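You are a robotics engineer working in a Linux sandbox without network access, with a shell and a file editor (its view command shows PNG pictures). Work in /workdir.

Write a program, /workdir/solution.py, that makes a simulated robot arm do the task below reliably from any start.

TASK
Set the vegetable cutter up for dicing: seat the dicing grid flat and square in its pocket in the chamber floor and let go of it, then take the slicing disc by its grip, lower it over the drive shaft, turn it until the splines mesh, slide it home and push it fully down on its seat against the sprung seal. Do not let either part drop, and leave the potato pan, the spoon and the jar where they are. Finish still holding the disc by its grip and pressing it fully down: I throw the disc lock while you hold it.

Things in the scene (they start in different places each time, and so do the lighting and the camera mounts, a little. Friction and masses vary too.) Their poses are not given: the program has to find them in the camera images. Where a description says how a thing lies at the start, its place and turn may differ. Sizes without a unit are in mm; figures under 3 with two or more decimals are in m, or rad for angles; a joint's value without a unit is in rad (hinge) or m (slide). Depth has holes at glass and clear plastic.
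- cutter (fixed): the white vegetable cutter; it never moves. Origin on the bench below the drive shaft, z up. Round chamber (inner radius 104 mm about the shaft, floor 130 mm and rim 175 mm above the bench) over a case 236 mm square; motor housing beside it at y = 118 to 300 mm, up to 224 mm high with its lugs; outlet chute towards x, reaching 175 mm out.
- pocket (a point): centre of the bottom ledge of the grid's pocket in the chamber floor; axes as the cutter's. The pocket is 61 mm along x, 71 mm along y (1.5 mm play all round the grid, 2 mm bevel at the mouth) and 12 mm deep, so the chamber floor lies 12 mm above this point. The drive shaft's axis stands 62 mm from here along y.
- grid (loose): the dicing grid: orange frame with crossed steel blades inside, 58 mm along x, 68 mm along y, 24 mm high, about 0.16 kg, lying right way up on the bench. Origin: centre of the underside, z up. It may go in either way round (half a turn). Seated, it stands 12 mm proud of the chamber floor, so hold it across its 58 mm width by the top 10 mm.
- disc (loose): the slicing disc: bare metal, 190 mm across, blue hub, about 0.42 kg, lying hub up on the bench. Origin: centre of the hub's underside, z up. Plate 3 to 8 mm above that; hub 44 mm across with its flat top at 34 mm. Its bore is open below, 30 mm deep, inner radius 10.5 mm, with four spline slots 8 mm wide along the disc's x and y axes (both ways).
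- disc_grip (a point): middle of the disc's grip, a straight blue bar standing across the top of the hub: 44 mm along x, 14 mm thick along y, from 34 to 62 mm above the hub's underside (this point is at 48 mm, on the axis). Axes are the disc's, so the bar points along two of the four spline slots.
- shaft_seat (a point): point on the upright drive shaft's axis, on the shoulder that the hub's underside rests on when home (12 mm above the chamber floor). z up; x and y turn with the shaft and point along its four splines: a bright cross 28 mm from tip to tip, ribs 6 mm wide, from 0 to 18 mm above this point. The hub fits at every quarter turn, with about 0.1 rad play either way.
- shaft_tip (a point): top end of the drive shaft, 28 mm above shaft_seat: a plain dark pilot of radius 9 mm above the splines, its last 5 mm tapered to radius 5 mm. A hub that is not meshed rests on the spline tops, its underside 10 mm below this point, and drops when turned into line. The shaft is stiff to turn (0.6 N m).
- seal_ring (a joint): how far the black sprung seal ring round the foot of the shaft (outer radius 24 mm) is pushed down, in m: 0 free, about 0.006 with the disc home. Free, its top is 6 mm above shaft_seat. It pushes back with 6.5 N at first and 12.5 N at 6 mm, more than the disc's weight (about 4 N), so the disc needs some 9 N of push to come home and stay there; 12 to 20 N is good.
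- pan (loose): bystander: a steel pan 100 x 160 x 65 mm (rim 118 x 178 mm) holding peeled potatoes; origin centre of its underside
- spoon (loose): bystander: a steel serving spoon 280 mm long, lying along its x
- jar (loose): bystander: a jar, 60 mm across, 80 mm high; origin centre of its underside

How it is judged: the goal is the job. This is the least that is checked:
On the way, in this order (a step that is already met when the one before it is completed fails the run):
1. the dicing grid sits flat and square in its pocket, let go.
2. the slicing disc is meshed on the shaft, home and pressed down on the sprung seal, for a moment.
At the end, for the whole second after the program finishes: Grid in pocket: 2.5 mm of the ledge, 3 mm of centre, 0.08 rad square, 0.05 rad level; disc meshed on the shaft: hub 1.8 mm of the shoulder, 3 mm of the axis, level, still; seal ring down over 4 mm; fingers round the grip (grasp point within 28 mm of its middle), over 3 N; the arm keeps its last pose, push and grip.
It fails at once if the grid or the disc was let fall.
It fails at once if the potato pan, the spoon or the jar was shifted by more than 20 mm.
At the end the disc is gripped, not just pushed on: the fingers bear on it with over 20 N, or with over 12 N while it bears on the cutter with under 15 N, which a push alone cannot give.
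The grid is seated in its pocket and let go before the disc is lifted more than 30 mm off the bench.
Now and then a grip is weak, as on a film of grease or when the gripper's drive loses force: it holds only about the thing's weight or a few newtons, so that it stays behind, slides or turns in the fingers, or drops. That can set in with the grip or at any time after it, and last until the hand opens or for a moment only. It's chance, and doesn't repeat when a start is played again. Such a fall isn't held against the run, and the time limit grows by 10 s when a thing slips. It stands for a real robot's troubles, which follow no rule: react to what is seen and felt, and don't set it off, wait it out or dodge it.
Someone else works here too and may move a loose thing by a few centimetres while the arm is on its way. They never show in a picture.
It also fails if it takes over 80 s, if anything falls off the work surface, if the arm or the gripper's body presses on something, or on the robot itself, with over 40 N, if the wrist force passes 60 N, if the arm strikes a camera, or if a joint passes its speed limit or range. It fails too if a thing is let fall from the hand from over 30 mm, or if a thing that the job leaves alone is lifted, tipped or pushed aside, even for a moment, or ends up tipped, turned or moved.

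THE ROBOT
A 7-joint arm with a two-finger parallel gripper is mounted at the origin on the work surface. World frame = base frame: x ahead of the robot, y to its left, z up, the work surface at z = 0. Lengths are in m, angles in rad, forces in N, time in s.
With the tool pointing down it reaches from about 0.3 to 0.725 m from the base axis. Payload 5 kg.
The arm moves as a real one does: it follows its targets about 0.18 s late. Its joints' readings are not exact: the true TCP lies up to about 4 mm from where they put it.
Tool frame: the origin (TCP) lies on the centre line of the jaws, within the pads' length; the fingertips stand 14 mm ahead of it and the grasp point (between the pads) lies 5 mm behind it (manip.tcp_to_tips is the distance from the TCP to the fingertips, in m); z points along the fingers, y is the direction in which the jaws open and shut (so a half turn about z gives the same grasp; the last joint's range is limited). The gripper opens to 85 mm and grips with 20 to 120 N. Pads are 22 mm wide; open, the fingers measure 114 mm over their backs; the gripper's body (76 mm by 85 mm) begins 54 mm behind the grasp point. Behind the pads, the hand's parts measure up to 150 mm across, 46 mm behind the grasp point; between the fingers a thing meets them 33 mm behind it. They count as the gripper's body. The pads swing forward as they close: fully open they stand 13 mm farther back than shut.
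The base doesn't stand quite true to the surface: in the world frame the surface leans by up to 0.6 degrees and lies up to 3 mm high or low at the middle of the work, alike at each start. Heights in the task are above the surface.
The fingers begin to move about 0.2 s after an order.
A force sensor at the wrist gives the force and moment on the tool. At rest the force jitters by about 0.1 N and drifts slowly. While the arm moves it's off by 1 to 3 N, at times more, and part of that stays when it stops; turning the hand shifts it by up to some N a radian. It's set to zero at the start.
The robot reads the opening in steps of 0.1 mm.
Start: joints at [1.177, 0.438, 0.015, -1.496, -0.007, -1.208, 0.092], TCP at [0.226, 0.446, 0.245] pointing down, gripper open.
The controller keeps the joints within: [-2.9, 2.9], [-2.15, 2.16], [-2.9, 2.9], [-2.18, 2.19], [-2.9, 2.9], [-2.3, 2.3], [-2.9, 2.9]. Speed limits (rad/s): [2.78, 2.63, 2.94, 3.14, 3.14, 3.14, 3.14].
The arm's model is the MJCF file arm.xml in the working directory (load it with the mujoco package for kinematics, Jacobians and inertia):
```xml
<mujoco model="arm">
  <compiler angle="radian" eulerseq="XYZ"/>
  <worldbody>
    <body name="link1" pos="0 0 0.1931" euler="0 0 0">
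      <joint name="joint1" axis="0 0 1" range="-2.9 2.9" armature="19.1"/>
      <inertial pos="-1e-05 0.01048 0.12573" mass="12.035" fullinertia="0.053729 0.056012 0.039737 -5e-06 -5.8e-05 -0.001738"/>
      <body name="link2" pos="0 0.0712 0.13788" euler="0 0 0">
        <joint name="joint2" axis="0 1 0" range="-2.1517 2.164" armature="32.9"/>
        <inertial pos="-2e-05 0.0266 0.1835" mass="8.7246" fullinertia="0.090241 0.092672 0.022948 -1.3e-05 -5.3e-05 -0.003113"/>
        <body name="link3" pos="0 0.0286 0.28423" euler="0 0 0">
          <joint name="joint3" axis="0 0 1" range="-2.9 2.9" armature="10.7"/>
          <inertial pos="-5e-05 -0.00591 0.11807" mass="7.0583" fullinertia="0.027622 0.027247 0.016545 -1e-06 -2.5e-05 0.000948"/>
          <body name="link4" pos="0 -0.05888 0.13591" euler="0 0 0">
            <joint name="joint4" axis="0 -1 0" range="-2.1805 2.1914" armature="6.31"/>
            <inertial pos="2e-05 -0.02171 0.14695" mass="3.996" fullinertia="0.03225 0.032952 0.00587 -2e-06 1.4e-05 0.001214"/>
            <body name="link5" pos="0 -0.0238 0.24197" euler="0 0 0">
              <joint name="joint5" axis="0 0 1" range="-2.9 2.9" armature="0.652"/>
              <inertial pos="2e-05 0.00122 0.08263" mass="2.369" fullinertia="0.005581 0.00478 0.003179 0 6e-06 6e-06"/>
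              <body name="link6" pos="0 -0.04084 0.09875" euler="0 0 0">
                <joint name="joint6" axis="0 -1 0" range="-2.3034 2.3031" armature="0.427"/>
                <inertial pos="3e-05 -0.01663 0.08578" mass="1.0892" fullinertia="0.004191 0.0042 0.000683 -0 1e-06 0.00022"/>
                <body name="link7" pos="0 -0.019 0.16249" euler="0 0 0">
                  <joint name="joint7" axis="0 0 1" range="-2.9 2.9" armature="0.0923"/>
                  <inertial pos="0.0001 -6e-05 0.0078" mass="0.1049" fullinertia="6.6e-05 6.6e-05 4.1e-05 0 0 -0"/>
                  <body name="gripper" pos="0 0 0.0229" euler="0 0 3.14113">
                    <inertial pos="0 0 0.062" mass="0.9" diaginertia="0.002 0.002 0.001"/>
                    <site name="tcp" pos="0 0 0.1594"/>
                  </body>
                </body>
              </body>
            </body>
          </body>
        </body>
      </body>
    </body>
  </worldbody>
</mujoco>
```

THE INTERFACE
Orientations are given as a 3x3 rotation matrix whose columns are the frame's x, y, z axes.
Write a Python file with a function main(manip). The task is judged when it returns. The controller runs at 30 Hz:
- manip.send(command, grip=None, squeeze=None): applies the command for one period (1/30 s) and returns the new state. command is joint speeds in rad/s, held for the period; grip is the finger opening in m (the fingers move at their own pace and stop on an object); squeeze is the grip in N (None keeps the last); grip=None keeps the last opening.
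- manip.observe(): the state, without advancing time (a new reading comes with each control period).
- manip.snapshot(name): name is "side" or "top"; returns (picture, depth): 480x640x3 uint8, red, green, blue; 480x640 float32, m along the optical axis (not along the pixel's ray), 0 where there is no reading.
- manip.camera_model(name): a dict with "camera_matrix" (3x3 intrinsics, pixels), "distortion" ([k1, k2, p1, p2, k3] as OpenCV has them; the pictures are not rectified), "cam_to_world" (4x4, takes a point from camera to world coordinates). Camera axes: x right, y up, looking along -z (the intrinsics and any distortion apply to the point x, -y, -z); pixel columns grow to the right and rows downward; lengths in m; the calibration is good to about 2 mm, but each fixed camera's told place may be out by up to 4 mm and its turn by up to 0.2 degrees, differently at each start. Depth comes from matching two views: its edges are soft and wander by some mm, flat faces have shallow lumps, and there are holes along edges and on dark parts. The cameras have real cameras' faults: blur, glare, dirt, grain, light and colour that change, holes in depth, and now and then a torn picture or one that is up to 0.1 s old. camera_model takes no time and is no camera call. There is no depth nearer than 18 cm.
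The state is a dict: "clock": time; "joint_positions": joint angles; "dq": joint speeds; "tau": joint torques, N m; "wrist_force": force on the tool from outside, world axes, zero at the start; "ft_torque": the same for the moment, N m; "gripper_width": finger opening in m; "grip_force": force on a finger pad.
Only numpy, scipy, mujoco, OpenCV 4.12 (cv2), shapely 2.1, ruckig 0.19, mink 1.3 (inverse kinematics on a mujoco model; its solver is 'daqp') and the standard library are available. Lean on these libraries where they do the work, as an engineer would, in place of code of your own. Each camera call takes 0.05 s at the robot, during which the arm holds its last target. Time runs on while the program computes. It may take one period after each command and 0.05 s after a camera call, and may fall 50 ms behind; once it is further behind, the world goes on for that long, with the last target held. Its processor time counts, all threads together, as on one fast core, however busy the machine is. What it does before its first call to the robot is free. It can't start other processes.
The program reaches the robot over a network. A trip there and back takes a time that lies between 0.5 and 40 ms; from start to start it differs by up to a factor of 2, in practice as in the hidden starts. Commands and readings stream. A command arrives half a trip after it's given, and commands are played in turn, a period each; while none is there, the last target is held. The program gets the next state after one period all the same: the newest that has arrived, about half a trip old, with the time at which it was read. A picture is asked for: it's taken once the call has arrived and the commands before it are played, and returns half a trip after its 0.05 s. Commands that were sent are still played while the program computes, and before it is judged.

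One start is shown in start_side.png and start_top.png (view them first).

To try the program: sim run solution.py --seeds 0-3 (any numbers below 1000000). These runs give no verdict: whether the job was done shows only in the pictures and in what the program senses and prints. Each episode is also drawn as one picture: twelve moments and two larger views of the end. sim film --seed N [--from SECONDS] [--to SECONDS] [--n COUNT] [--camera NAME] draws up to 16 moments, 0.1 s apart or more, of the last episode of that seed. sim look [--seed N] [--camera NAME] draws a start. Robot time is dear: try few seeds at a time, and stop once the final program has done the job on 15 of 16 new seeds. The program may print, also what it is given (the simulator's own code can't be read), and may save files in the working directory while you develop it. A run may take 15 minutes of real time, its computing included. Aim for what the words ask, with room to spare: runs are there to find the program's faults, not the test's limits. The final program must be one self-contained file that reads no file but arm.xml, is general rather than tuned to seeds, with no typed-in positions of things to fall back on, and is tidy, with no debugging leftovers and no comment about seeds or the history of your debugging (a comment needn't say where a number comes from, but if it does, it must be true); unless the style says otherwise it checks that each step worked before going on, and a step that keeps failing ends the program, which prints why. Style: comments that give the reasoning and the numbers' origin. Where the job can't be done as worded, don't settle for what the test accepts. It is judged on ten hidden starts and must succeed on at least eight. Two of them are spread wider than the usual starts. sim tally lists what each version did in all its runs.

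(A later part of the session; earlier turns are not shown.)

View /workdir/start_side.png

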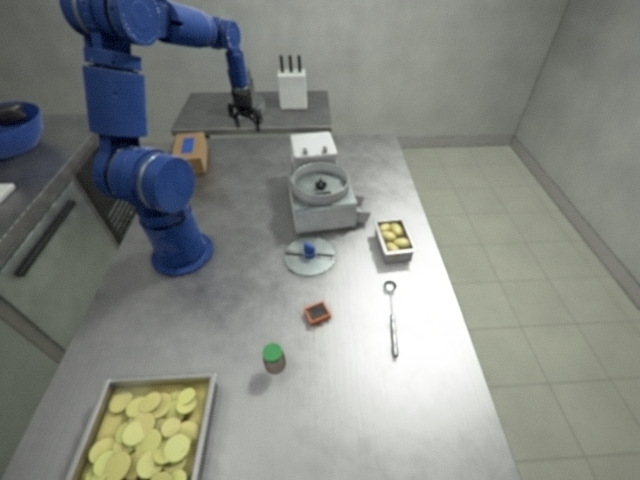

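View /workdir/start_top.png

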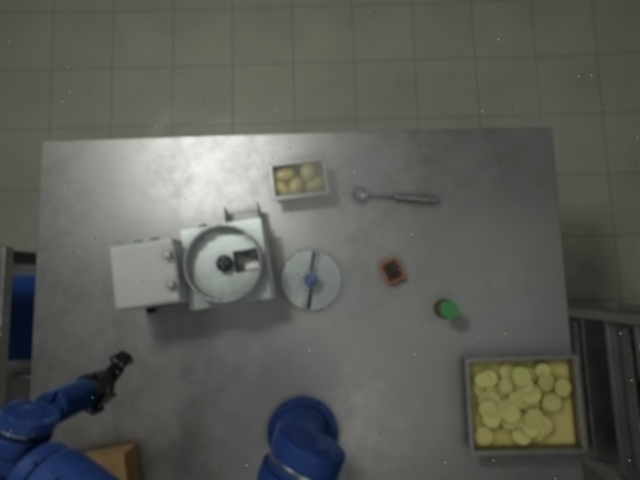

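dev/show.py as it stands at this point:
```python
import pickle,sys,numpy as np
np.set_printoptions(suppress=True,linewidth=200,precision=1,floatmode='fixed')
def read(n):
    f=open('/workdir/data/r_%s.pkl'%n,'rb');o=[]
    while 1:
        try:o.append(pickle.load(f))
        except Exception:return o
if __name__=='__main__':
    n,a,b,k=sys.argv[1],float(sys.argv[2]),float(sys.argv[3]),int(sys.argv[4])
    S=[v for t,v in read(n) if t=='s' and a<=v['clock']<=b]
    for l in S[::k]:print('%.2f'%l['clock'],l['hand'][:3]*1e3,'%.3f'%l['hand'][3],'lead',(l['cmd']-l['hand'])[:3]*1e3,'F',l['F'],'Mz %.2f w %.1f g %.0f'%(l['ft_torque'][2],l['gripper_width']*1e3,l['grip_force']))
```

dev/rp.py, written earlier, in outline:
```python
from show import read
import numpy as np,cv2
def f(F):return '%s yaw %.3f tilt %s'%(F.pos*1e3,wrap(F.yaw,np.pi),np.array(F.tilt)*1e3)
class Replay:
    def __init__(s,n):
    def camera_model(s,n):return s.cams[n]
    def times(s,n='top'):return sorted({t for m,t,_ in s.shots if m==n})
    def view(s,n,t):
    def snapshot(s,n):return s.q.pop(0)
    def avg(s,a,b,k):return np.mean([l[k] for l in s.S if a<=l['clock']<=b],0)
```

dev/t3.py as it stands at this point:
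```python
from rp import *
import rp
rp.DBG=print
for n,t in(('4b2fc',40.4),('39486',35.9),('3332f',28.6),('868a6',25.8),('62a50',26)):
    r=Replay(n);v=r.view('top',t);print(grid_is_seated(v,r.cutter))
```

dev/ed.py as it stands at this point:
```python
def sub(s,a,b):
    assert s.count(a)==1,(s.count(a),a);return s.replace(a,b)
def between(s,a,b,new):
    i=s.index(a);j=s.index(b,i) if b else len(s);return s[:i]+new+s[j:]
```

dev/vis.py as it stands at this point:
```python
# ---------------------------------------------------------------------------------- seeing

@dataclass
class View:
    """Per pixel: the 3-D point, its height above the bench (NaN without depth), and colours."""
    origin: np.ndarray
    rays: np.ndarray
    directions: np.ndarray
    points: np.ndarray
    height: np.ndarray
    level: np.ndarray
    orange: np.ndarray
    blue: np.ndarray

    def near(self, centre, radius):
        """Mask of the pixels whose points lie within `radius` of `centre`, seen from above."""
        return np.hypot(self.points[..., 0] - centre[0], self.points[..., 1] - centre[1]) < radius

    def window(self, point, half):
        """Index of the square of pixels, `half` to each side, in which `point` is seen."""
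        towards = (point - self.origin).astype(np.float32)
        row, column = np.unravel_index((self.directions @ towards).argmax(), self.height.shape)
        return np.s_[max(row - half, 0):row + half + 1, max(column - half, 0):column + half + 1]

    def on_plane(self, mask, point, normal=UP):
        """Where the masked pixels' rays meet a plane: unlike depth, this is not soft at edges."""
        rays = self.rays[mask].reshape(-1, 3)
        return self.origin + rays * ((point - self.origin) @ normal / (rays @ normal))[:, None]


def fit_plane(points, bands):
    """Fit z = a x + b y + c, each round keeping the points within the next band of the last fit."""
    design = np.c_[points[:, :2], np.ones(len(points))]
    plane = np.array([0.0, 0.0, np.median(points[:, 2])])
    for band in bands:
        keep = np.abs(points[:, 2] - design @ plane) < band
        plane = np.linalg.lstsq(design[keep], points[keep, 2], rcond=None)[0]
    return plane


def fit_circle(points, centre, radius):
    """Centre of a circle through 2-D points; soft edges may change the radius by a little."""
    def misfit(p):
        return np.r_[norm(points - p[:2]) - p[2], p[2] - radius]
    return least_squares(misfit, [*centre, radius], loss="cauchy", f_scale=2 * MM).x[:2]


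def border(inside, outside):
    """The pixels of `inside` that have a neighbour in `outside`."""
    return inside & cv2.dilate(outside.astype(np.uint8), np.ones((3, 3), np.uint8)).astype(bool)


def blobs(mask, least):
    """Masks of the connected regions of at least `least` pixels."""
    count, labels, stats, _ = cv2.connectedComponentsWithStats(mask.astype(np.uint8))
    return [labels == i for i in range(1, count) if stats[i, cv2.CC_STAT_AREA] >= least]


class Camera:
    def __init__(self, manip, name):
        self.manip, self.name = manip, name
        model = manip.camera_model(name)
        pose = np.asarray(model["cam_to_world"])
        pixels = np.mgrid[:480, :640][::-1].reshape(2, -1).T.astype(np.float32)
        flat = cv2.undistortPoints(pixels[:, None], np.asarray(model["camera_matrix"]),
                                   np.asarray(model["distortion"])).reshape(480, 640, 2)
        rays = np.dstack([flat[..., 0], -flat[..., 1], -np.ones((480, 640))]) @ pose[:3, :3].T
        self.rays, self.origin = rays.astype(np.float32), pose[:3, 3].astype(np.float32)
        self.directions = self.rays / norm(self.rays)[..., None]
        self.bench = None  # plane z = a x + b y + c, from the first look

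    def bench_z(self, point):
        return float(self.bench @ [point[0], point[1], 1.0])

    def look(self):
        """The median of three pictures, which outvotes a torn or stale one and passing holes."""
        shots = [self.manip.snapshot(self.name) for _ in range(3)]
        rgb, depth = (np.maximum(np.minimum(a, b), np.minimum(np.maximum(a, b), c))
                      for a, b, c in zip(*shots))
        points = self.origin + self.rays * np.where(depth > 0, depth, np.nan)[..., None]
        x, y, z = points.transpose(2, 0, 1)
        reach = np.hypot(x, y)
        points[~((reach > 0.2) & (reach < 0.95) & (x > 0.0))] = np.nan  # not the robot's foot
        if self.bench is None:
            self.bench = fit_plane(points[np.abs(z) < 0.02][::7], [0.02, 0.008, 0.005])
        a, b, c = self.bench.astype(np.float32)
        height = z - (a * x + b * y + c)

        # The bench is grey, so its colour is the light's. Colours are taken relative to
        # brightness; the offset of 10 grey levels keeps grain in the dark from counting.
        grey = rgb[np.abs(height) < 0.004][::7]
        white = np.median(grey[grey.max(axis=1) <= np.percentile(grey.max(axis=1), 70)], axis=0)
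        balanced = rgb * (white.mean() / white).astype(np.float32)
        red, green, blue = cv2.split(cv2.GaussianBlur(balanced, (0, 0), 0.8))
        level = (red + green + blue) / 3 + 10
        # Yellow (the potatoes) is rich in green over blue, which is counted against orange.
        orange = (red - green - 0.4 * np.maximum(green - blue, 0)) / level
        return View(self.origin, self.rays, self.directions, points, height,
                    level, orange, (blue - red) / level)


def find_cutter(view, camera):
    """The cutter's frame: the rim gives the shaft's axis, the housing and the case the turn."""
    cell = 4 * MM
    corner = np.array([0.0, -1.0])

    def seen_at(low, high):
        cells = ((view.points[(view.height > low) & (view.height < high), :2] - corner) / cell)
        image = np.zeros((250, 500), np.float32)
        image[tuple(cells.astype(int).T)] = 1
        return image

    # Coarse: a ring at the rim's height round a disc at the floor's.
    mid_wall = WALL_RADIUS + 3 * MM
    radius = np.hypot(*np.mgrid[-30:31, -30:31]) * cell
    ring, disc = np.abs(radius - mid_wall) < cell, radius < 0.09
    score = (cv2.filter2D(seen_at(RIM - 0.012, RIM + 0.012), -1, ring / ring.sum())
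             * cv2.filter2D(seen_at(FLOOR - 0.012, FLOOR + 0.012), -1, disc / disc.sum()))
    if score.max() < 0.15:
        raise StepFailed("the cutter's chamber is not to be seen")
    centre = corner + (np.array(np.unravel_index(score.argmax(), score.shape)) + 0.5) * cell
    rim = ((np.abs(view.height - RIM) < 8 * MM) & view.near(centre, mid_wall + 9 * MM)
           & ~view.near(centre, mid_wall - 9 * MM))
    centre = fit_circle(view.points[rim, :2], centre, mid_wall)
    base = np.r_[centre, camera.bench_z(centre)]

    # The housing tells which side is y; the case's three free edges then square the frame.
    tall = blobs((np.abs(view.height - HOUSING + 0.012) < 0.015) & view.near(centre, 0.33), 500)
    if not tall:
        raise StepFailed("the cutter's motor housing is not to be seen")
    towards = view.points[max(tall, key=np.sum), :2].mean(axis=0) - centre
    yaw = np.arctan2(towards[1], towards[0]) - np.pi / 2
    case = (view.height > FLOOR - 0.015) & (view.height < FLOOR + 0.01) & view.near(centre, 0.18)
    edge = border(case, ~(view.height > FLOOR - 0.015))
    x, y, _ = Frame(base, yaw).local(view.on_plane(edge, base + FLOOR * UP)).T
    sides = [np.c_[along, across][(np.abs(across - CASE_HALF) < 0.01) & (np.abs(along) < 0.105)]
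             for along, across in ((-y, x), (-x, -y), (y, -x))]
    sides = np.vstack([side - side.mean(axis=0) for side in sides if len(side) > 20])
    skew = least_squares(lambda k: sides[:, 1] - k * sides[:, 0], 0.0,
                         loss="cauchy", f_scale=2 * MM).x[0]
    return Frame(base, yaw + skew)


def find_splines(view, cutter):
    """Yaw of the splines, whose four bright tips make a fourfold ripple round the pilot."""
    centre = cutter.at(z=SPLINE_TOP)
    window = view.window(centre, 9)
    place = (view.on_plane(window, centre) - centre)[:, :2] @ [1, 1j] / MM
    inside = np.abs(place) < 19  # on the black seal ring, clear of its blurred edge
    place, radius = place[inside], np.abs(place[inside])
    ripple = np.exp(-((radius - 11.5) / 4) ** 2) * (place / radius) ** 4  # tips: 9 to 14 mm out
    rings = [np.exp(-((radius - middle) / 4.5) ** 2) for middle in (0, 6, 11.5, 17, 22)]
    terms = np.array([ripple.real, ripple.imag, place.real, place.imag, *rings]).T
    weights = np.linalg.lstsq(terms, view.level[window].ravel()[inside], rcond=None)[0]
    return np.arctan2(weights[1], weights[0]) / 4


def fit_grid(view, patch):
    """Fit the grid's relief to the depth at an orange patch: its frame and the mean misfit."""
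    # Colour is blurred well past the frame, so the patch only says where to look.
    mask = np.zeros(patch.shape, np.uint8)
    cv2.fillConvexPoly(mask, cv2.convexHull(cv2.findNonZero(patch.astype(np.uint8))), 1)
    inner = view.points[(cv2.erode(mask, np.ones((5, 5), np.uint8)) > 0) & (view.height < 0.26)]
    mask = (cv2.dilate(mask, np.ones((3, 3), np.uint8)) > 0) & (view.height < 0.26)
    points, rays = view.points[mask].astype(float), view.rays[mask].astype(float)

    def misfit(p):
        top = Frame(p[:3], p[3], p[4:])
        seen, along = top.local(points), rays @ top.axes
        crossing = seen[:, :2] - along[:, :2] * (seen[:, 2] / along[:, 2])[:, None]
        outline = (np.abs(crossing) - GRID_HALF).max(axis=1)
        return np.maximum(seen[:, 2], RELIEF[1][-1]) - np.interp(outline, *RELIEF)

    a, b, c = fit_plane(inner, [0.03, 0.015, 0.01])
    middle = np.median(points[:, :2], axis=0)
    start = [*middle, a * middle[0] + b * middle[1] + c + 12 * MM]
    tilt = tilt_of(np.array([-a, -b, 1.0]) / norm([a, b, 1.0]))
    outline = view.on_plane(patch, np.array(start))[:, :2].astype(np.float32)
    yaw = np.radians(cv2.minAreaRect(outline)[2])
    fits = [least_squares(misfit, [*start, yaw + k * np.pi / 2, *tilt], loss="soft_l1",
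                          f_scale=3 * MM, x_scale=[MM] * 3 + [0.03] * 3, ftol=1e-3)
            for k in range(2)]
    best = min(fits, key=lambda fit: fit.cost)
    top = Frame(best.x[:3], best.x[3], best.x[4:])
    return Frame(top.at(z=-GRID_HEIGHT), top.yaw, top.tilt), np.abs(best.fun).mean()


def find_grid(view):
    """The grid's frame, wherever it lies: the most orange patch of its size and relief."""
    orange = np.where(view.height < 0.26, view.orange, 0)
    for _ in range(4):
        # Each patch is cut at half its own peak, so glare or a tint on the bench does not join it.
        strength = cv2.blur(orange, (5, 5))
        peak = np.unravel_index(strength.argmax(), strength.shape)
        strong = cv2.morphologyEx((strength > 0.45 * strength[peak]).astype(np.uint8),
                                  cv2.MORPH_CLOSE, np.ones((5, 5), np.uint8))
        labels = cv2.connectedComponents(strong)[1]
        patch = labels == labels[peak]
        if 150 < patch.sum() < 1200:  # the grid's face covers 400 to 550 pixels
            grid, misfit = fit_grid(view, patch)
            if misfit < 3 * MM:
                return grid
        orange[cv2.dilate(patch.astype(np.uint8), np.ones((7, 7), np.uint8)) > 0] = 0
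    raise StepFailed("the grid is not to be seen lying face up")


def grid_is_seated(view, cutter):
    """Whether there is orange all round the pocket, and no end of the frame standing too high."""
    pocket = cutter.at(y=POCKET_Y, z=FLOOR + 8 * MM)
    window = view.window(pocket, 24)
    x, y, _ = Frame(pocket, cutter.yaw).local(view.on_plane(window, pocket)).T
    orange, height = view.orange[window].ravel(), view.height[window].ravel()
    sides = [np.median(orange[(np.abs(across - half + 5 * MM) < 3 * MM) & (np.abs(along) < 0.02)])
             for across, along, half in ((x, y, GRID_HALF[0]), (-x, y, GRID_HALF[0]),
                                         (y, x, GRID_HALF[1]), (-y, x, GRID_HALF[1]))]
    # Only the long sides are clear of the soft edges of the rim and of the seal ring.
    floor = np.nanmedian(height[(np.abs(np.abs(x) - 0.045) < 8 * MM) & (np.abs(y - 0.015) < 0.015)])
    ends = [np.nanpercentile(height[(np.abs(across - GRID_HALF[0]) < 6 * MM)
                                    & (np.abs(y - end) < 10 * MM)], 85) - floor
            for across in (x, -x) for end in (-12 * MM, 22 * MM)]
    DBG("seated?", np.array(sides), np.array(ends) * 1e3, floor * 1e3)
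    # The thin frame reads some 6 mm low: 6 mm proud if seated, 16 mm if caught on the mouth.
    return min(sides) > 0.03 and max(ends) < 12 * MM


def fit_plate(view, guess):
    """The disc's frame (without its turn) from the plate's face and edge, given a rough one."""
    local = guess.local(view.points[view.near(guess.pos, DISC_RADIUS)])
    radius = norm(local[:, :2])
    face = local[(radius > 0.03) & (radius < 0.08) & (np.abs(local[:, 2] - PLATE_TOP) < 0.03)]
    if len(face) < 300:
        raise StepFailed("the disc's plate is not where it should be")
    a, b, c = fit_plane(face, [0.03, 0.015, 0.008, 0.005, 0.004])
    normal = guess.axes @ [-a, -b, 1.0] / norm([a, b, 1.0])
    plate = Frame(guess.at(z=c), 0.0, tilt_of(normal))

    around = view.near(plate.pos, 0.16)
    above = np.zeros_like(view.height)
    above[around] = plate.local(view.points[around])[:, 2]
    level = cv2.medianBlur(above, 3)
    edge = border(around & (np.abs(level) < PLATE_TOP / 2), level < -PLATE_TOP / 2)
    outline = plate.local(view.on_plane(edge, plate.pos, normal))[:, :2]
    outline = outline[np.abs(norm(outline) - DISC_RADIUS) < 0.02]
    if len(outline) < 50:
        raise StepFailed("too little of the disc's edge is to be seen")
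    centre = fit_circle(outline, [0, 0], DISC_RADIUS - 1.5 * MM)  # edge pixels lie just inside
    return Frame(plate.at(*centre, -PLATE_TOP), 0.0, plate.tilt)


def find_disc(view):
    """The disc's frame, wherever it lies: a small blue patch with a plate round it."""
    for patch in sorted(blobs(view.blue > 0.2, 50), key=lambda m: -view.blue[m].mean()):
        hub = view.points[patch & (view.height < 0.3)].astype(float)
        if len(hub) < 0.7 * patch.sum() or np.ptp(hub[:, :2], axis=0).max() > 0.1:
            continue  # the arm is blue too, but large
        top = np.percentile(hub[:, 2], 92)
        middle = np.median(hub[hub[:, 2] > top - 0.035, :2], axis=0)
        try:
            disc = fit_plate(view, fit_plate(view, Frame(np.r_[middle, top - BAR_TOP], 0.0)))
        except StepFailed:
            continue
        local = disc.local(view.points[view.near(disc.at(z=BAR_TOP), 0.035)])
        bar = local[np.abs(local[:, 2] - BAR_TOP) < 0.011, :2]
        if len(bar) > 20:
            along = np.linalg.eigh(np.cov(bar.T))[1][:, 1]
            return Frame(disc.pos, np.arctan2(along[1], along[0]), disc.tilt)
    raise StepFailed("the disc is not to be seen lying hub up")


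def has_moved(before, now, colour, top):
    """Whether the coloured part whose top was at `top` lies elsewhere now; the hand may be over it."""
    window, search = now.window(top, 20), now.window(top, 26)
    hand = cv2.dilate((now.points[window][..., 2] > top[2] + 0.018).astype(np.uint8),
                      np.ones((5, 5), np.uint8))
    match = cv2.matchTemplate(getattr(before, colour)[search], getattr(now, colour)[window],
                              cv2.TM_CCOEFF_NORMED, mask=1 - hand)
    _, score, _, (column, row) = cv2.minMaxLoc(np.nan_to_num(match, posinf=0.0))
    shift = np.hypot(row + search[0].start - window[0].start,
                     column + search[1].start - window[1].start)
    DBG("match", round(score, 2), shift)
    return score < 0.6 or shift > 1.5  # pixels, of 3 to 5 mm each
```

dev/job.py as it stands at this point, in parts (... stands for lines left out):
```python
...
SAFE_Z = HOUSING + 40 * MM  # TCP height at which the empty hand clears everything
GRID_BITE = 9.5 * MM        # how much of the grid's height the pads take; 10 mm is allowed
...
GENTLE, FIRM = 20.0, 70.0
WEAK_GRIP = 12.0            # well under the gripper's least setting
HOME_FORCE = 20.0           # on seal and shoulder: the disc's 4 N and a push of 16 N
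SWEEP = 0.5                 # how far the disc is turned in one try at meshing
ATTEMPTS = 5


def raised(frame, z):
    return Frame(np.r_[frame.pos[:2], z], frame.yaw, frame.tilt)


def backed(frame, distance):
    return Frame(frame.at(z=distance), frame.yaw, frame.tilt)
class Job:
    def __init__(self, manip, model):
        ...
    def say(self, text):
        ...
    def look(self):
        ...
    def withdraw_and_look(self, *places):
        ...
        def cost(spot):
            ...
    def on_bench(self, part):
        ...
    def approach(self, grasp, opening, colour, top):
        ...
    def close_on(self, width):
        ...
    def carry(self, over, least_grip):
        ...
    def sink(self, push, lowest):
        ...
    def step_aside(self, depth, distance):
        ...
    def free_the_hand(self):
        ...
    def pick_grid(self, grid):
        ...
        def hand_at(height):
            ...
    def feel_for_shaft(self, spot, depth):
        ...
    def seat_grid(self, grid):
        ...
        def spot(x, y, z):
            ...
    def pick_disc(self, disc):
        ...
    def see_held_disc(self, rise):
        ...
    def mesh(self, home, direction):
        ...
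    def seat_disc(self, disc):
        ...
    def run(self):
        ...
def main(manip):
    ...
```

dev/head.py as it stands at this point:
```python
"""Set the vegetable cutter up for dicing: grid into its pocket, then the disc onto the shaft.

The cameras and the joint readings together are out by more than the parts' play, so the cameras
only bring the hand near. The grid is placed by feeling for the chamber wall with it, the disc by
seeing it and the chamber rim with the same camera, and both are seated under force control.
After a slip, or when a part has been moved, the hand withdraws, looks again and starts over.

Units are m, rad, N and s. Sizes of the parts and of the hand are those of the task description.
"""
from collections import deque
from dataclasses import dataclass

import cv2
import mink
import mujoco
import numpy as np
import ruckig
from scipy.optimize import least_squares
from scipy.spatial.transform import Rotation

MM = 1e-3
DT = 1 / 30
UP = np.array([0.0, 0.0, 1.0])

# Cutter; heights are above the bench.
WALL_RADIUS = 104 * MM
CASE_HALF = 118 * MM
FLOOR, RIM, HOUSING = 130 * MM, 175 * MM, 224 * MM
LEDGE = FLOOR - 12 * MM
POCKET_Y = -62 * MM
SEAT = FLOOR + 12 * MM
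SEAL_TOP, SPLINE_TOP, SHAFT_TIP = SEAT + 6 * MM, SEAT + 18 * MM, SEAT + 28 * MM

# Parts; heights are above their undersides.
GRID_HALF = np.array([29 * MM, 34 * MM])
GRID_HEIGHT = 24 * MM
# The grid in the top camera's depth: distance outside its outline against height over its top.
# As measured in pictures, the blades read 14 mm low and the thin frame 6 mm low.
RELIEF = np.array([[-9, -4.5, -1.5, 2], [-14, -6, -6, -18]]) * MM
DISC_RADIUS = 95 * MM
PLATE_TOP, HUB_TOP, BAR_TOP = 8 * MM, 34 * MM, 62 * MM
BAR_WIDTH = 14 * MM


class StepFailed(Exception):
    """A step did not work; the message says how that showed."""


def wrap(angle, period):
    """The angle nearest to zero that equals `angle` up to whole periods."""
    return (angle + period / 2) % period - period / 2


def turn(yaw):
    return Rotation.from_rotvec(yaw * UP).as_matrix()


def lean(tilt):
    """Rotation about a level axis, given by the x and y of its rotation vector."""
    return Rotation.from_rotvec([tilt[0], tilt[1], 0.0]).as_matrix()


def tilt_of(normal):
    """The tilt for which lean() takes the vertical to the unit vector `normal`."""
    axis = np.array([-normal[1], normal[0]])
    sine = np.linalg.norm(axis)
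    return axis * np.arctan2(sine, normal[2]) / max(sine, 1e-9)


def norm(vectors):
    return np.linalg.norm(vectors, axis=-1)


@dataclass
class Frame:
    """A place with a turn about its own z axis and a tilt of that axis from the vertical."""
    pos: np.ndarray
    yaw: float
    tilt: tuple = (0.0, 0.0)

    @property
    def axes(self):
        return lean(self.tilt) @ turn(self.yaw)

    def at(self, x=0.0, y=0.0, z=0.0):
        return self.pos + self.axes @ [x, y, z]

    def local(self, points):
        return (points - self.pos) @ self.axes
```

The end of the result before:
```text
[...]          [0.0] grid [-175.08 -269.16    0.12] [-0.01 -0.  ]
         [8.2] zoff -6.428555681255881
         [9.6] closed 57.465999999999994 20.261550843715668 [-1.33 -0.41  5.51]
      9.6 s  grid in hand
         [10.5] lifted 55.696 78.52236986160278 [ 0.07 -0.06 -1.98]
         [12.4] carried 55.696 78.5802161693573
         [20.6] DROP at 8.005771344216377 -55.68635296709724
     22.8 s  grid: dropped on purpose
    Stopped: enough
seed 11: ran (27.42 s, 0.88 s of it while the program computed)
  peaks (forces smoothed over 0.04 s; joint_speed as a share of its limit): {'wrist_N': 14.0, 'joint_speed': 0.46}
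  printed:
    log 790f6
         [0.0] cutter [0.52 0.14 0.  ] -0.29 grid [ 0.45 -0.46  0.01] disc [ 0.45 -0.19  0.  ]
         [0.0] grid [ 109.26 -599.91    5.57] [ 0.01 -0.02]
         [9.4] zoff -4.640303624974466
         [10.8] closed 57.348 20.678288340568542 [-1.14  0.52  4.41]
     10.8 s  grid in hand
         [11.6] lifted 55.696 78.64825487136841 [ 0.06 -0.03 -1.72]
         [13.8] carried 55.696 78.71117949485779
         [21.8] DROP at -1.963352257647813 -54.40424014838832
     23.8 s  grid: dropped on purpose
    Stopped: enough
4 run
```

```bash
cd /workdir/dev; cat > t6.py <<'E'
from show import *
for n,a,b,k in(('4b2fc',50.6,55,4),('59c31',49.4,53,4)):
  S=[l for t,l in read(n) if t=='s' and a<l['clock']<b];q0=S[0]['joint_positions'];M0=S[0]['ft_torque']
  for l in S[::k]:print('%.2f'%l['clock'],l['hand'][:3]*1e3,'lead',(l['cmd']-l['hand'])[:3]*1e3,'e',((l['qc']-l['joint_positions'])*1e3)[[0,1,3,5]],'q',((l['joint_positions']-q0)*1e3)[[0,1,3,5]],'F',l['F'],'M',(l['ft_torque']-M0)*10)
  print()
E
python t6.py; cat > t3.py <<'E'
from rp import *
rows=[]
for n in('ded43','cb219','a0d01','790f6'):
    r=Replay(n);v=r.view('top',99);rows.append(r.crop(v,r.cutter.at(y=-.045,z=.14),r=30,lo=.11,hi=.18))
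cv2.imwrite('../pics/a.png',np.vstack(rows))
E
python t3.py
```

View /workdir/pics/a.png

```text
50.62 [454.5 174.9 202.3] lead [-0.5 -0.9 -1.4] e [ 0.0  1.6 -2.3  1.7] q [0.0 0.0 0.0 0.0] F [1.7 5.8 2.2] M [0.0 0.0 0.0]
50.76 [454.4 174.9 201.6] lead [-0.5 -0.9 -1.4] e [-0.0  1.7 -2.3  1.7] q [ 0.0  0.7 -1.0  1.7] F [1.7 6.0 1.9] M [ 0.2 -0.2 -0.0]
50.89 [454.5 174.9 201.0] lead [-0.6 -0.8 -1.4] e [ 0.1  1.7 -2.3  1.7] q [-0.0  1.4 -1.9  3.4] F [2.0 5.0 8.2] M [-1.8  0.9  0.0]
51.02 [454.6 175.0 200.7] lead [-0.7 -1.0 -1.3] e [ 0.0  1.6 -2.2  1.0] q [ 0.0  1.8 -2.4  4.8] F [1.3 6.5 8.8] M [ 2.1  2.0 -0.7]
51.16 [454.8 175.1 200.3] lead [-0.9 -1.1 -1.5] e [ 0.0  1.7 -2.4  0.7] q [ 0.0  2.3 -2.8  6.3] F [0.7 9.5 9.9] M [ 8.4  3.8 -1.3]
51.29 [454.9 175.2 200.1] lead [-1.0 -1.2 -1.5] e [ 0.0  1.8 -2.6  0.6] q [ 0.0  2.6 -3.2  7.4] F [ 0.1 10.5 11.3] M [11.0  5.0 -1.4]
51.42 [455.0 175.2 199.7] lead [-1.1 -1.2 -1.6] e [ 0.0  1.8 -2.6  0.5] q [ 0.0  3.0 -3.8  8.4] F [ 0.2 10.9 11.5] M [11.8  5.7 -1.5]
51.56 [455.0 175.3 199.3] lead [-1.0 -1.3 -1.5] e [-0.0  1.7 -2.6  0.4] q [ 0.0  3.4 -4.2  9.3] F [-0.1 11.0 12.1] M [11.9  5.9 -1.4]
51.69 [455.0 175.2 199.0] lead [-1.1 -1.2 -1.5] e [-0.0  1.7 -2.6  0.4] q [ 0.0  3.8 -4.7 10.2] F [-0.1 10.9 12.5] M [11.8  6.1 -1.6]
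51.83 [455.0 175.3 198.7] lead [-1.0 -1.2 -1.5] e [ 0.0  1.7 -2.6  0.4] q [ 0.0  4.1 -5.1 10.9] F [-0.1 11.1 12.5] M [11.6  6.3 -1.6]
51.96 [454.9 175.3 198.4] lead [-1.0 -1.2 -1.5] e [-0.0  1.7 -2.5  0.4] q [ 0.0  4.5 -5.6 11.7] F [-0.3 10.9 13.5] M [11.5  6.3 -1.6]
52.09 [455.0 175.3 198.2] lead [-1.1 -1.2 -1.5] e [-0.0  1.7 -2.5  0.3] q [ 0.1  4.8 -6.0 12.5] F [-0.2 11.1 13.6] M [11.4  6.5 -1.5]
52.23 [455.0 175.2 197.9] lead [-1.0 -1.2 -1.5] e [ 0.0  1.8 -2.5  0.4] q [ 0.0  5.0 -6.4 13.1] F [-0.4 11.0 13.6] M [11.4  6.7 -1.5]
52.36 [455.0 175.3 197.7] lead [-1.1 -1.2 -1.5] e [-0.0  1.8 -2.5  0.3] q [ 0.0  5.3 -6.7 13.8] F [-0.4 10.8 14.1] M [11.2  6.7 -1.6]
52.49 [455.0 175.3 197.5] lead [-1.1 -1.3 -1.5] e [-0.0  1.8 -2.5  0.3] q [ 0.1  5.6 -7.1 14.4] F [-0.4 10.8 14.5] M [11.3  6.8 -1.6]
52.62 [455.0 175.3 197.2] lead [-1.1 -1.3 -1.5] e [-0.0  1.7 -2.5  0.2] q [ 0.1  5.9 -7.4 15.1] F [-0.4 10.8 14.4] M [11.3  7.0 -1.6]
52.76 [455.0 175.3 197.0] lead [-1.1 -1.3 -1.5] e [-0.0  1.7 -2.6  0.3] q [ 0.0  6.2 -7.7 15.6] F [-0.5 10.8 14.6] M [11.2  7.2 -1.7]
52.89 [455.0 175.3 196.8] lead [-1.1 -1.2 -1.5] e [-0.0  1.8 -2.5  0.2] q [ 0.0  6.3 -8.1 16.2] F [-0.6 10.8 15.4] M [11.1  7.2 -1.7]
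53.02 [455.0 175.3 196.6] lead [-1.1 -1.2 -1.5] e [-0.0  1.7 -2.5  0.2] q [ 0.1  6.6 -8.3 16.7] F [-0.6 10.5 15.6] M [11.1  7.5 -1.6]
53.16 [455.0 175.3 196.4] lead [-1.1 -1.3 -1.5] e [-0.1  1.7 -2.5  0.1] q [ 0.1  6.8 -8.6 17.2] F [-0.5 10.7 15.7] M [10.9  7.4 -1.6]
53.29 [455.0 175.3 196.3] lead [-1.1 -1.3 -1.5] e [-0.0  1.7 -2.5  0.2] q [ 0.1  7.0 -8.8 17.6] F [-0.8 10.8 15.5] M [11.1  7.6 -1.6]
53.42 [455.0 175.3 196.1] lead [-1.1 -1.3 -1.5] e [-0.0  1.7 -2.5  0.1] q [ 0.1  7.2 -9.1 18.1] F [-0.6 10.9 16.1] M [11.1  7.7 -1.6]
53.56 [455.0 175.3 195.9] lead [-1.1 -1.3 -1.5] e [ 0.0  1.7 -2.5  0.1] q [ 0.0  7.3 -9.3 18.5] F [-0.7 10.8 16.3] M [10.9  7.9 -1.8]
53.69 [455.0 175.3 195.8] lead [-1.1 -1.3 -1.5] e [-0.0  1.7 -2.5  0.2] q [ 0.1  7.5 -9.5 18.9] F [-0.7 11.0 16.2] M [10.8  7.8 -1.8]
53.83 [455.0 175.3 195.6] lead [-1.1 -1.3 -1.5] e [-0.0  1.7 -2.5  0.2] q [ 0.1  7.7 -9.7 19.2] F [-0.8 11.0 16.3] M [11.1  7.9 -1.8]
53.96 [455.0 175.3 195.5] lead [-1.1 -1.3 -1.5] e [-0.0  1.7 -2.5  0.1] q [ 0.1  7.9 -9.9 19.6] F [-1.1 11.4 17.7] M [11.8  8.5 -1.8]
54.09 [455.1 175.3 195.4] lead [-1.2 -1.3 -1.5] e [ 0.0  1.6 -2.5 -0.0] q [  0.0   8.0 -10.0  19.9] F [-1.2 11.9 18.5] M [12.5  9.3 -1.7]
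54.23 [455.1 175.3 195.4] lead [-1.2 -1.3 -1.4] e [-0.0  1.7 -2.4 -0.2] q [  0.1   8.0 -10.1  20.1] F [-1.4 12.2 18.8] M [12.8  9.9 -1.9]
54.36 [455.1 175.3 195.4] lead [-1.2 -1.3 -1.4] e [ 0.0  1.6 -2.5 -0.2] q [  0.0   8.0 -10.0  20.1] F [-1.5 12.0 18.8] M [12.7 10.0 -1.7]
54.67 [455.1 175.4 195.4] lead [-1.2 -1.3 -1.4] e [-0.1  1.7 -2.4 -0.2] q [  0.1   8.0 -10.1  20.1] F [-1.5 12.0 18.7] M [12.6 10.1 -1.8]
54.81 [455.1 175.4 195.4] lead [-1.2 -1.3 -1.4] e [-0.1  1.7 -2.5 -0.2] q [  0.1   8.0 -10.0  20.1] F [-1.6 12.1 18.8] M [12.6 10.1 -1.8]

49.43 [557.6 226.9 208.7] lead [-0.3 -0.2 -1.6] e [-0.1  1.4 -2.4  2.5] q [0.0 0.0 0.0 0.0] F [-0.6  0.9  0.0] M [0.0 0.0 0.0]
49.57 [557.6 226.9 207.9] lead [-0.3 -0.2 -1.6] e [-0.1  1.4 -2.4  2.5] q [-0.0  0.5 -1.3  1.9] F [-0.6  0.4  0.1] M [0.2 0.0 0.3]
49.70 [557.6 226.9 207.1] lead [-0.3 -0.2 -1.6] e [-0.0  1.4 -2.4  2.5] q [-0.1  1.1 -2.6  3.8] F [-0.8  0.8  0.1] M [0.3 0.1 0.3]
49.83 [557.6 226.9 206.3] lead [-0.3 -0.2 -1.6] e [-0.1  1.4 -2.4  2.5] q [ 0.0  1.7 -3.9  5.8] F [-0.4  1.0  0.1] M [0.3 0.2 0.2]
49.97 [557.6 226.9 205.6] lead [-0.3 -0.2 -1.7] e [-0.0  1.5 -2.4  2.6] q [-0.1  2.3 -5.3  7.7] F [-0.7  1.1  0.1] M [0.5 0.2 0.2]
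50.10 [557.6 226.9 204.8] lead [-0.3 -0.2 -1.7] e [-0.0  1.5 -2.4  2.6] q [-0.0  2.9 -6.6  9.6] F [-0.8  1.2  0.2] M [0.6 0.3 0.2]
50.23 [557.7 227.0 204.2] lead [-0.4 -0.3 -1.8] e [-0.1  1.6 -2.6  2.6] q [ 0.0  3.3 -7.5 11.2] F [-2.3  2.0  6.5] M [1.8 3.5 0.1]
50.37 [557.7 227.0 203.7] lead [-0.4 -0.2 -1.8] e [-0.0  1.7 -2.2  2.1] q [-0.0  3.6 -8.7 12.9] F [-2.1  1.9  7.0] M [1.9 3.6 0.1]
50.50 [557.7 227.0 202.9] lead [-0.4 -0.2 -1.5] e [-0.0  1.4 -2.0  1.7] q [-0.0  4.3 -9.8 14.5] F [-1.9  2.3  7.9] M [ 2.1  3.2 -0.1]
50.63 [557.7 227.0 202.3] lead [-0.4 -0.2 -1.4] e [-0.0  1.3 -1.9  1.5] q [ -0.0   4.8 -10.7  15.9] F [-2.2  2.3  8.6] M [2.3 3.3 0.2]
50.77 [557.7 227.0 201.8] lead [-0.4 -0.2 -1.3] e [-0.0  1.3 -1.8  1.4] q [ -0.0   5.2 -11.4  17.0] F [-2.0  2.4  9.1] M [2.4 3.2 0.2]
50.90 [557.7 226.9 201.4] lead [-0.4 -0.2 -1.4] e [-0.0  1.3 -1.9  1.4] q [ -0.0   5.5 -12.1  18.1] F [-2.3  2.6  9.4] M [2.6 3.7 0.3]
51.03 [557.7 227.0 201.0] lead [-0.4 -0.3 -1.4] e [-0.1  1.3 -1.9  1.4] q [  0.1   5.8 -12.8  19.1] F [-2.2  2.6 10.0] M [2.7 3.8 0.3]
51.17 [557.7 227.0 200.7] lead [-0.4 -0.3 -1.4] e [-0.0  1.3 -1.8  1.4] q [ -0.0   6.1 -13.4  20.0] F [-2.5  2.8 10.4] M [2.7 4.3 0.3]
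51.30 [557.7 227.0 200.2] lead [-0.4 -0.3 -1.3] e [-0.1  1.3 -1.7  1.4] q [  0.0   6.4 -14.2  21.0] F [-2.7  2.7 10.6] M [2.8 4.5 0.2]
51.43 [557.7 227.0 199.9] lead [-0.4 -0.3 -1.4] e [-0.1  1.3 -1.8  1.5] q [  0.0   6.7 -14.7  21.8] F [-2.9  2.8 11.1] M [2.9 4.8 0.1]
51.57 [557.7 227.0 199.5] lead [-0.4 -0.3 -1.4] e [-0.0  1.3 -1.8  1.4] q [ -0.0   6.9 -15.3  22.8] F [-2.8  2.8 11.3] M [2.8 4.8 0.1]
51.70 [557.7 227.0 199.2] lead [-0.4 -0.2 -1.4] e [-0.0  1.4 -1.8  1.4] q [ -0.1   7.2 -15.9  23.6] F [-2.9  3.1 12.1] M [3.4 5.0 0.1]
51.83 [557.8 227.0 199.0] lead [-0.5 -0.3 -1.5] e [-0.1  1.5 -1.9  1.3] q [  0.0   7.3 -16.2  24.3] F [-4.3  5.0 14.6] M [6.6 7.9 0.0]
51.97 [557.8 227.1 198.8] lead [-0.5 -0.4 -1.5] e [-0.1  1.5 -1.9  1.2] q [  0.1   7.4 -16.5  24.9] F [-5.4  6.6 16.4] M [9.0 9.9 0.1]
52.10 [557.8 227.1 198.8] lead [-0.5 -0.4 -1.5] e [-0.1  1.6 -1.8  1.1] q [  0.1   7.4 -16.7  25.2] F [-6.3  8.0 17.8] M [10.9 11.5  0.2]
52.23 [557.9 227.1 198.7] lead [-0.6 -0.4 -1.5] e [-0.1  1.6 -1.8  1.0] q [  0.0   7.5 -16.9  25.5] F [-6.8  8.6 18.9] M [12.0 12.5  0.3]
52.37 [557.9 227.2 198.7] lead [-0.6 -0.4 -1.5] e [-0.1  1.6 -1.8  0.8] q [  0.1   7.5 -16.9  25.6] F [-7.1  8.9 19.3] M [12.6 13.2  0.3]
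52.50 [557.9 227.2 198.7] lead [-0.6 -0.5 -1.5] e [-0.1  1.6 -1.7  0.8] q [  0.1   7.4 -17.0  25.7] F [-6.8  8.4 19.0] M [11.7 12.7  0.1]
52.81 [557.8 227.2 198.6] lead [-0.5 -0.5 -1.5] e [-0.2  1.5 -1.7  0.8] q [  0.1   7.5 -17.0  25.7] F [-6.9  8.6 19.0] M [11.8 12.7  0.1]
52.94 [557.9 227.2 198.7] lead [-0.6 -0.4 -1.5] e [-0.1  1.6 -1.7  0.8] q [  0.1   7.5 -17.0  25.7] F [-6.9  8.6 19.1] M [11.9 12.7  0.2]
```

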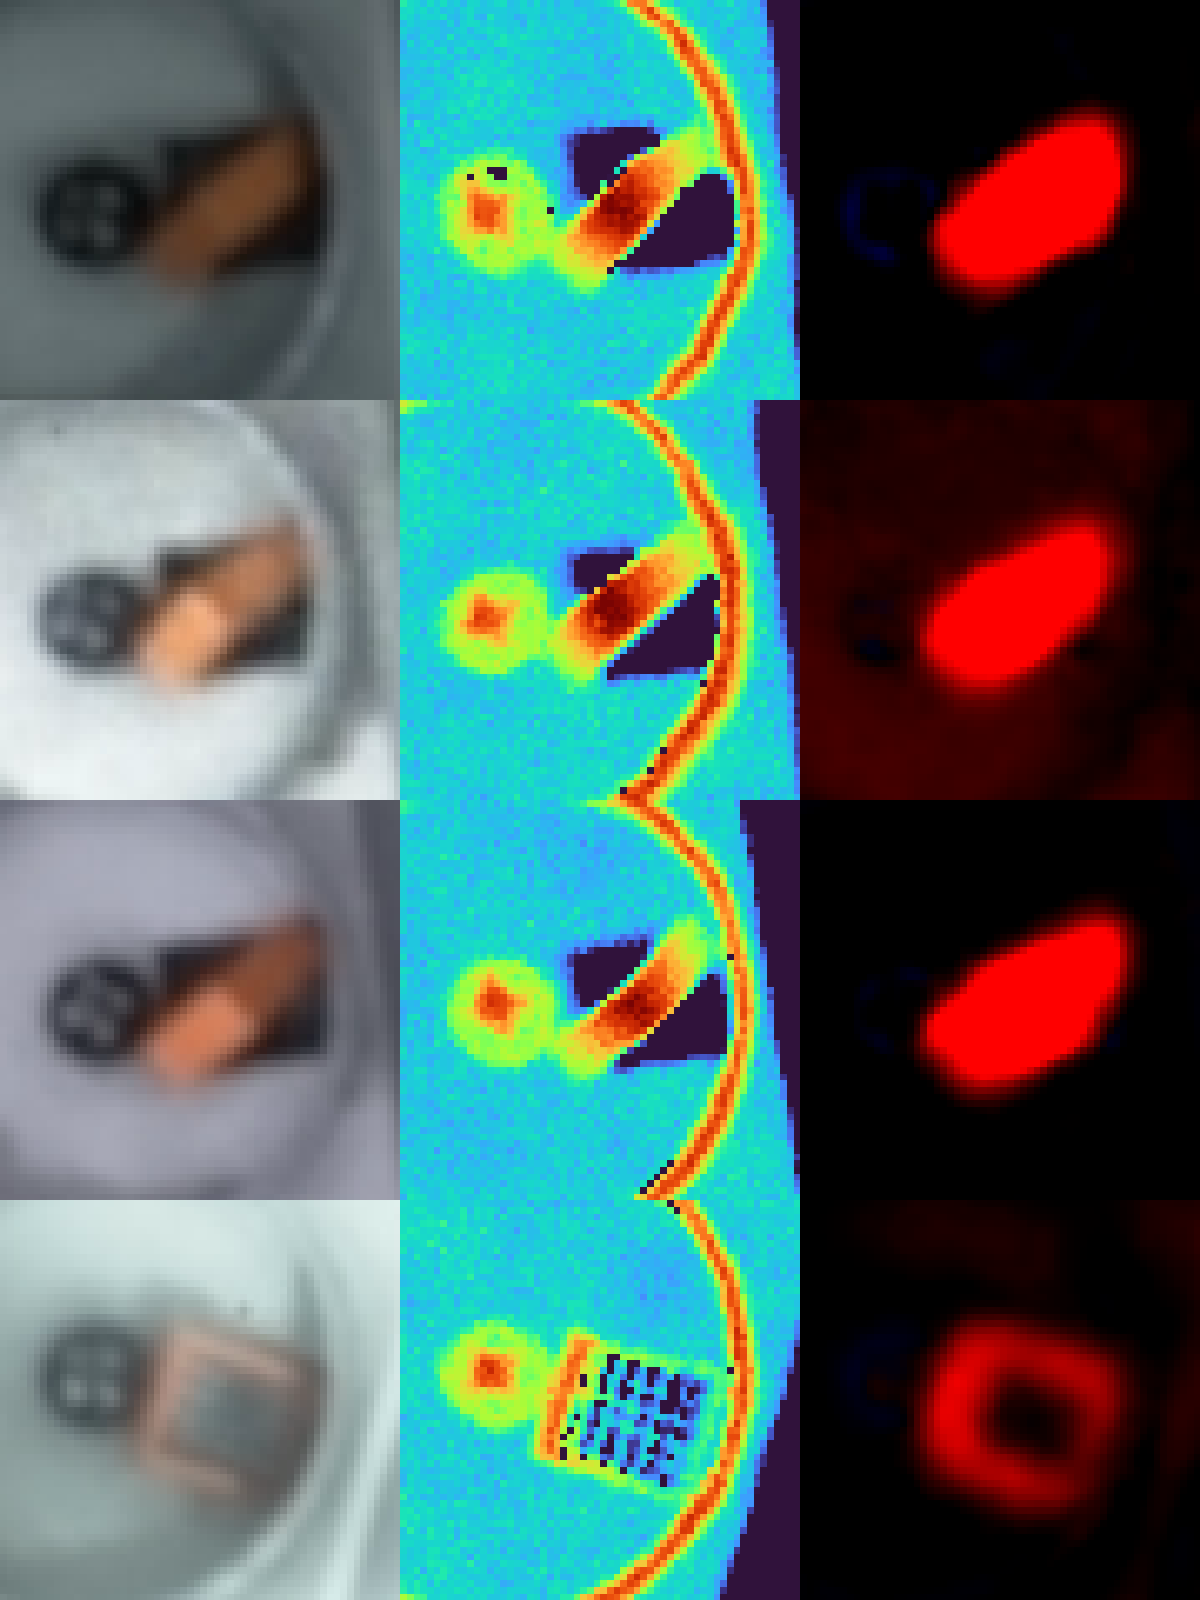

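```bash
cd /workdir/dev; cp vis.py vis_old.py; python - <<'E'
from ed import *
s=open('vis.py').read()
s=between(s,"def fit_grid","def find_grid",'''def fit_grid(view, patch):
    """The grid's frame at an orange patch, and how ill a frame lying face up fits it (0 to 1).

    Colour gives the outline and depth the plane it lies in; each is refined from the other.
    """
    around = cv2.dilate(patch.astype(np.uint8), np.ones((7, 7), np.uint8)) > 0
    rays = view.rays[around].astype(float)
    tint = (view.orange * view.level)[around]
    tint = (tint - np.percentile(tint, 5)) / np.ptp(np.percentile(tint, [5, 95]))
    # The frame is two pixels wide and its depth wanders, so take the highest reading near by.
    crest = cv2.dilate(np.nan_to_num(view.points[..., 2], nan=-1.0), np.ones((3, 3), np.uint8))
    crest = crest[around] + 2 * MM

    def outline(p, face):
        """How far outside the grid's outline each pixel looks, in the plane of `face`."""
        eye, along = face.local(view.origin), rays @ face.axes
        place = (eye[:2] - along[:, :2] * (eye[2] / along[:, 2])[:, None]) @ [1, 1j]
        place = (place - complex(*p[:2])) * np.exp(-1j * p[2])
        return np.maximum(np.abs(place.real) - GRID_HALF[0], np.abs(place.imag) - GRID_HALF[1])

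    def misfit(p, face):
        # Seen at a slant, the orange is the walls as well: a blurred band at half height.
        return p[3] * np.exp(-((outline(p, backed(face, -8 * MM)) + 3.5 * MM) / p[4]) ** 2) + p[5] - tint

    middle = np.nanmedian(view.points[patch], axis=0)
    face = Frame(view.on_plane(patch, middle + 5 * MM * UP).mean(axis=0), 0.0)
    yaw = np.radians(cv2.minAreaRect(view.on_plane(patch, middle)[:, :2].astype(np.float32))[2])
    for turns in ([0, np.pi / 2], [0, np.pi / 2], [0]):
        best = min((least_squares(misfit, [0, 0, yaw + extra, 1, 9 * MM, 0], args=[face], ftol=1e-3,
                                  x_scale=[MM, MM, 0.03, 0.1, MM, 0.1]) for extra in turns),
                   key=lambda fit: fit.cost)
        yaw = best.x[2]
        band = (np.abs(outline(best.x, face) + 2.5 * MM) < 2 * MM) & (crest > -0.5)
        centre = face.at(*best.x[:2])
        if band.sum() < 20:
            return face, 1.0
        tops = view.origin + rays[band] * ((crest[band] - view.origin[2]) / rays[band, 2])[:, None]
        design = np.c_[tops[:, :2] - centre[:2], np.ones(len(tops))]
        a, b, z = least_squares(lambda plane: design @ plane - tops[:, 2],
                                [0, 0, np.median(tops[:, 2])], loss="cauchy", f_scale=3 * MM).x
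        centre += (centre - view.origin) * (z - centre[2]) / (centre[2] - view.origin[2])
        face = Frame(centre, 0.0, tilt_of(np.array([-a, -b, 1.0]) / norm([a, b, 1.0])))
    DBG("fit", best.x[3:] * [1, 1e3, 1], round(best.fun.var() / tint.var(), 2))
    return Frame(face.at(z=-GRID_HEIGHT), yaw, face.tilt), best.fun.var() / tint.var()


''')
s=sub(s,"if misfit < 3 * MM:","if misfit < 0.45:")
s=sub(s,"size and relief","size and shape")
open('vis.py','w').write(s)
s=open('job.py').read()
blk=s[s.index("def raised"):s.index("class Job")]
open('job.py','w').write(s.replace(blk,""))
s=open('head.py').read()
open('head_old.py','w').write(s)
s=between(s,"# The grid in the top","DISC_RADIUS","")
open('head.py','w').write(s+blk)
E
cat > t7.py <<'E'
from rp import *
import rp,glob,time
msg=[]
rp.DBG=lambda*a:msg.append(a[1:])
old={'__name__':'__main__'};exec(open('head_old.py').read()+open('vis_old.py').read(),old)
for fn in sorted(glob.glob('../data/r_*')):
    n=fn[-9:-4];r=Replay(n);v=r.first;msg.clear();t=time.time()
    g=find_grid(v);t=time.time()-t;o=old['find_grid'](v)
    print(n,(g.pos-o.pos)*1e3,'dyaw %.3f'%wrap(g.yaw-o.yaw,np.pi),'h %.1f'%((g.pos[2]-r.cam['top'].bench_z(g.pos))*1e3),g.tilt*1e3,msg,'%.2f'%t)
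for n,t in(('ded43',99),('cb219',99),('a0d01',99),('790f6',99),('4b2fc',37),('59c31',26),('7cd50',28),('2362d',28),('39486',33),('868a6',28)):
    r=Replay(n);v=r.view('top',t);msg.clear()
    try:g=find_grid(v);print(n,r.cutter.local(g.pos)*1e3,'%.3f'%wrap(g.yaw-r.cutter.yaw,np.pi),r.cutter.axes[:2,:2].T@g.tilt*1e3,msg)
    except StepFailed as e:print(n,e,msg)
    msg.clear();print('    ',grid_is_seated(v,r.cutter),msg)
E
python t7.py
```

```text
2362d [-0.7 -1.3 -3.3] dyaw -0.012 h -1.7 [-26.1 -14.8] [(array([ 1.0, 12.6, -0.0]), np.float64(0.14))] 0.07
3332f [-0.8 -1.9 -2.1] dyaw -0.006 h -1.5 [17.5 -7.2] [(array([ 1.0, 13.1, -0.0]), np.float64(0.07))] 0.10
39486 [-1.0 -1.9 -2.8] dyaw 0.011 h -1.3 [-11.4  -2.8] [(array([ 0.9, 12.3, -0.0]), np.float64(0.17))] 0.07
4b2fc [-0.9  0.6 -1.5] dyaw 0.021 h -3.2 [-23.8 -47.4] [(array([ 1.0, 12.7, -0.0]), np.float64(0.08))] 0.09
59c31 [ 0.3  0.9 -1.4] dyaw -0.079 h -3.0 [-50.4 -24.1] [(array([ 0.9, 12.6, -0.0]), np.float64(0.3))] 0.12
62a50 [-0.9 -0.1 -2.8] dyaw -0.011 h -1.8 [ 55.6 -30.5] [(array([ 0.9, 12.6, -0.0]), np.float64(0.17))] 0.06
790f6 [-1.4 -3.6 -3.0] dyaw -0.023 h -1.5 [ 12.8 -14.2] [(array([ 0.9, 12.0,  0.0]), np.float64(0.13))] 0.07
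7cd50 [ 2.6  0.6 -1.9] dyaw 0.021 h -2.2 [-28.7 -10.4] [(array([ 1.0, 12.5, -0.1]), np.float64(0.09))] 0.08
868a6 [-1.2  0.6 -2.4] dyaw -0.037 h -3.8 [43.4 19.5] [(array([ 1.0, 12.7, -0.1]), np.float64(0.08))] 0.07
a0d01 [ 0.5  0.3 -1.8] dyaw 0.050 h -2.0 [-14.1 -11.0] [(array([ 1.0, 12.6, -0.1]), np.float64(0.14))] 0.07
cb219 [ 0.6  1.4 -1.7] dyaw -0.030 h -2.7 [ -2.6 -60.7] [(array([ 1.0, 12.6, -0.0]), np.float64(0.08))] 0.12
ded43 [-0.5 -2.9 -3.7] dyaw -0.005 h -2.1 [-8.9 -8.0] [(array([ 0.9, 13.2, -0.1]), np.float64(0.14))] 0.09
ded43 the grid is not to be seen lying face up [(array([-0.3,  8.7,  0.5]), np.float64(0.9))]
     False [(array([0.3, 0.2, 0.4, 0.3], dtype=float32), array([ 15.3, -10.4,  -0.7,  23.2], dtype=float32), np.float32(129.43849))]
cb219 the grid is not to be seen lying face up [(array([-0.4,  8.8,  0.6]), np.float64(0.81)), (array([ 0.8, 50.6, -0.0]), np.float64(0.84))]
     False [(array([0.3, 0.2, 0.4, 0.2], dtype=float32), array([ 14.7,   0.4, -16.6,  18.8], dtype=float32), np.float32(131.02524))]
a0d01 the grid is not to be seen lying face up [(array([-0.3,  8.6,  0.5]), np.float64(0.88))]
     False [(array([0.2, 0.4, 0.4, 0.3], dtype=float32), array([14.3,  1.2, -0.2, 17.1], dtype=float32), np.float32(129.40736))]
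790f6 [ -0.6 -52.7 130.8] 0.019 [430.8 -69.8] [(array([ 0.8, 11.8, -0.0]), np.float64(0.37))]
     False [(array([0.2, 0.2, 0.2, 0.1], dtype=float32), array([10.0, 14.8,  9.7, 23.6], dtype=float32), np.float32(129.41574))]
4b2fc [ -0.5 -57.8 117.3] 0.038 [35.8 18.5] [(array([ 1.0, 12.5, -0.1]), np.float64(0.09))]
     True [(array([0.2, 0.2, 0.2, 0.2], dtype=float32), array([3.9, 5.3, 4.9, 7.3], dtype=float32), np.float32(130.65253))]
59c31 [  2.3 -56.3 116.7] -0.011 [ 30.4 -40.6] [(array([ 0.8, 11.9,  0.0]), np.float64(0.38))]
     True [(array([0.1, 0.2, 0.2, 0.2], dtype=float32), array([7.5, 9.4, 3.3, 3.5], dtype=float32), np.float32(129.30733))]
7cd50 [  1.1 -55.9 116.4] 0.038 [ 13.2 -14.6] [(array([ 0.9, 14.1, -0.1]), np.float64(0.19))]
     True [(array([0.2, 0.2, 0.3, 0.1], dtype=float32), array([6.7, 5.9, 5.2, 6.6], dtype=float32), np.float32(129.89047))]
2362d [ -1.0 -57.0 115.9] 0.021 [ 19.4 -10.8] [(array([ 0.9, 10.7,  0.0]), np.float64(0.25))]
     True [(array([0.1, 0.1, 0.1, 0.1], dtype=float32), array([4.9, 6.8, 3.2, 5.7], dtype=float32), np.float32(129.47974))]
39486 [  2.2 -56.9 116.8] -0.009 [ 33.9 -33.9] [(array([ 1.1, 14.2, -0.3]), np.float64(0.25))]
     True [(array([0.1, 0.1, 0.1, 0.1], dtype=float32), array([7.3, 7.9, 4.2, 5.5], dtype=float32), np.float32(129.22057))]
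868a6 [  2.4 -59.6 118.6] -0.006 [-22.9 -16.0] [(array([ 1.0, 12.0, -0.0]), np.float64(0.13))]
     True [(array([0.3, 0.3, 0.3, 0.2], dtype=float32), array([8.8, 8.5, 6.9, 4.1], dtype=float32), np.float32(130.74103))]
```

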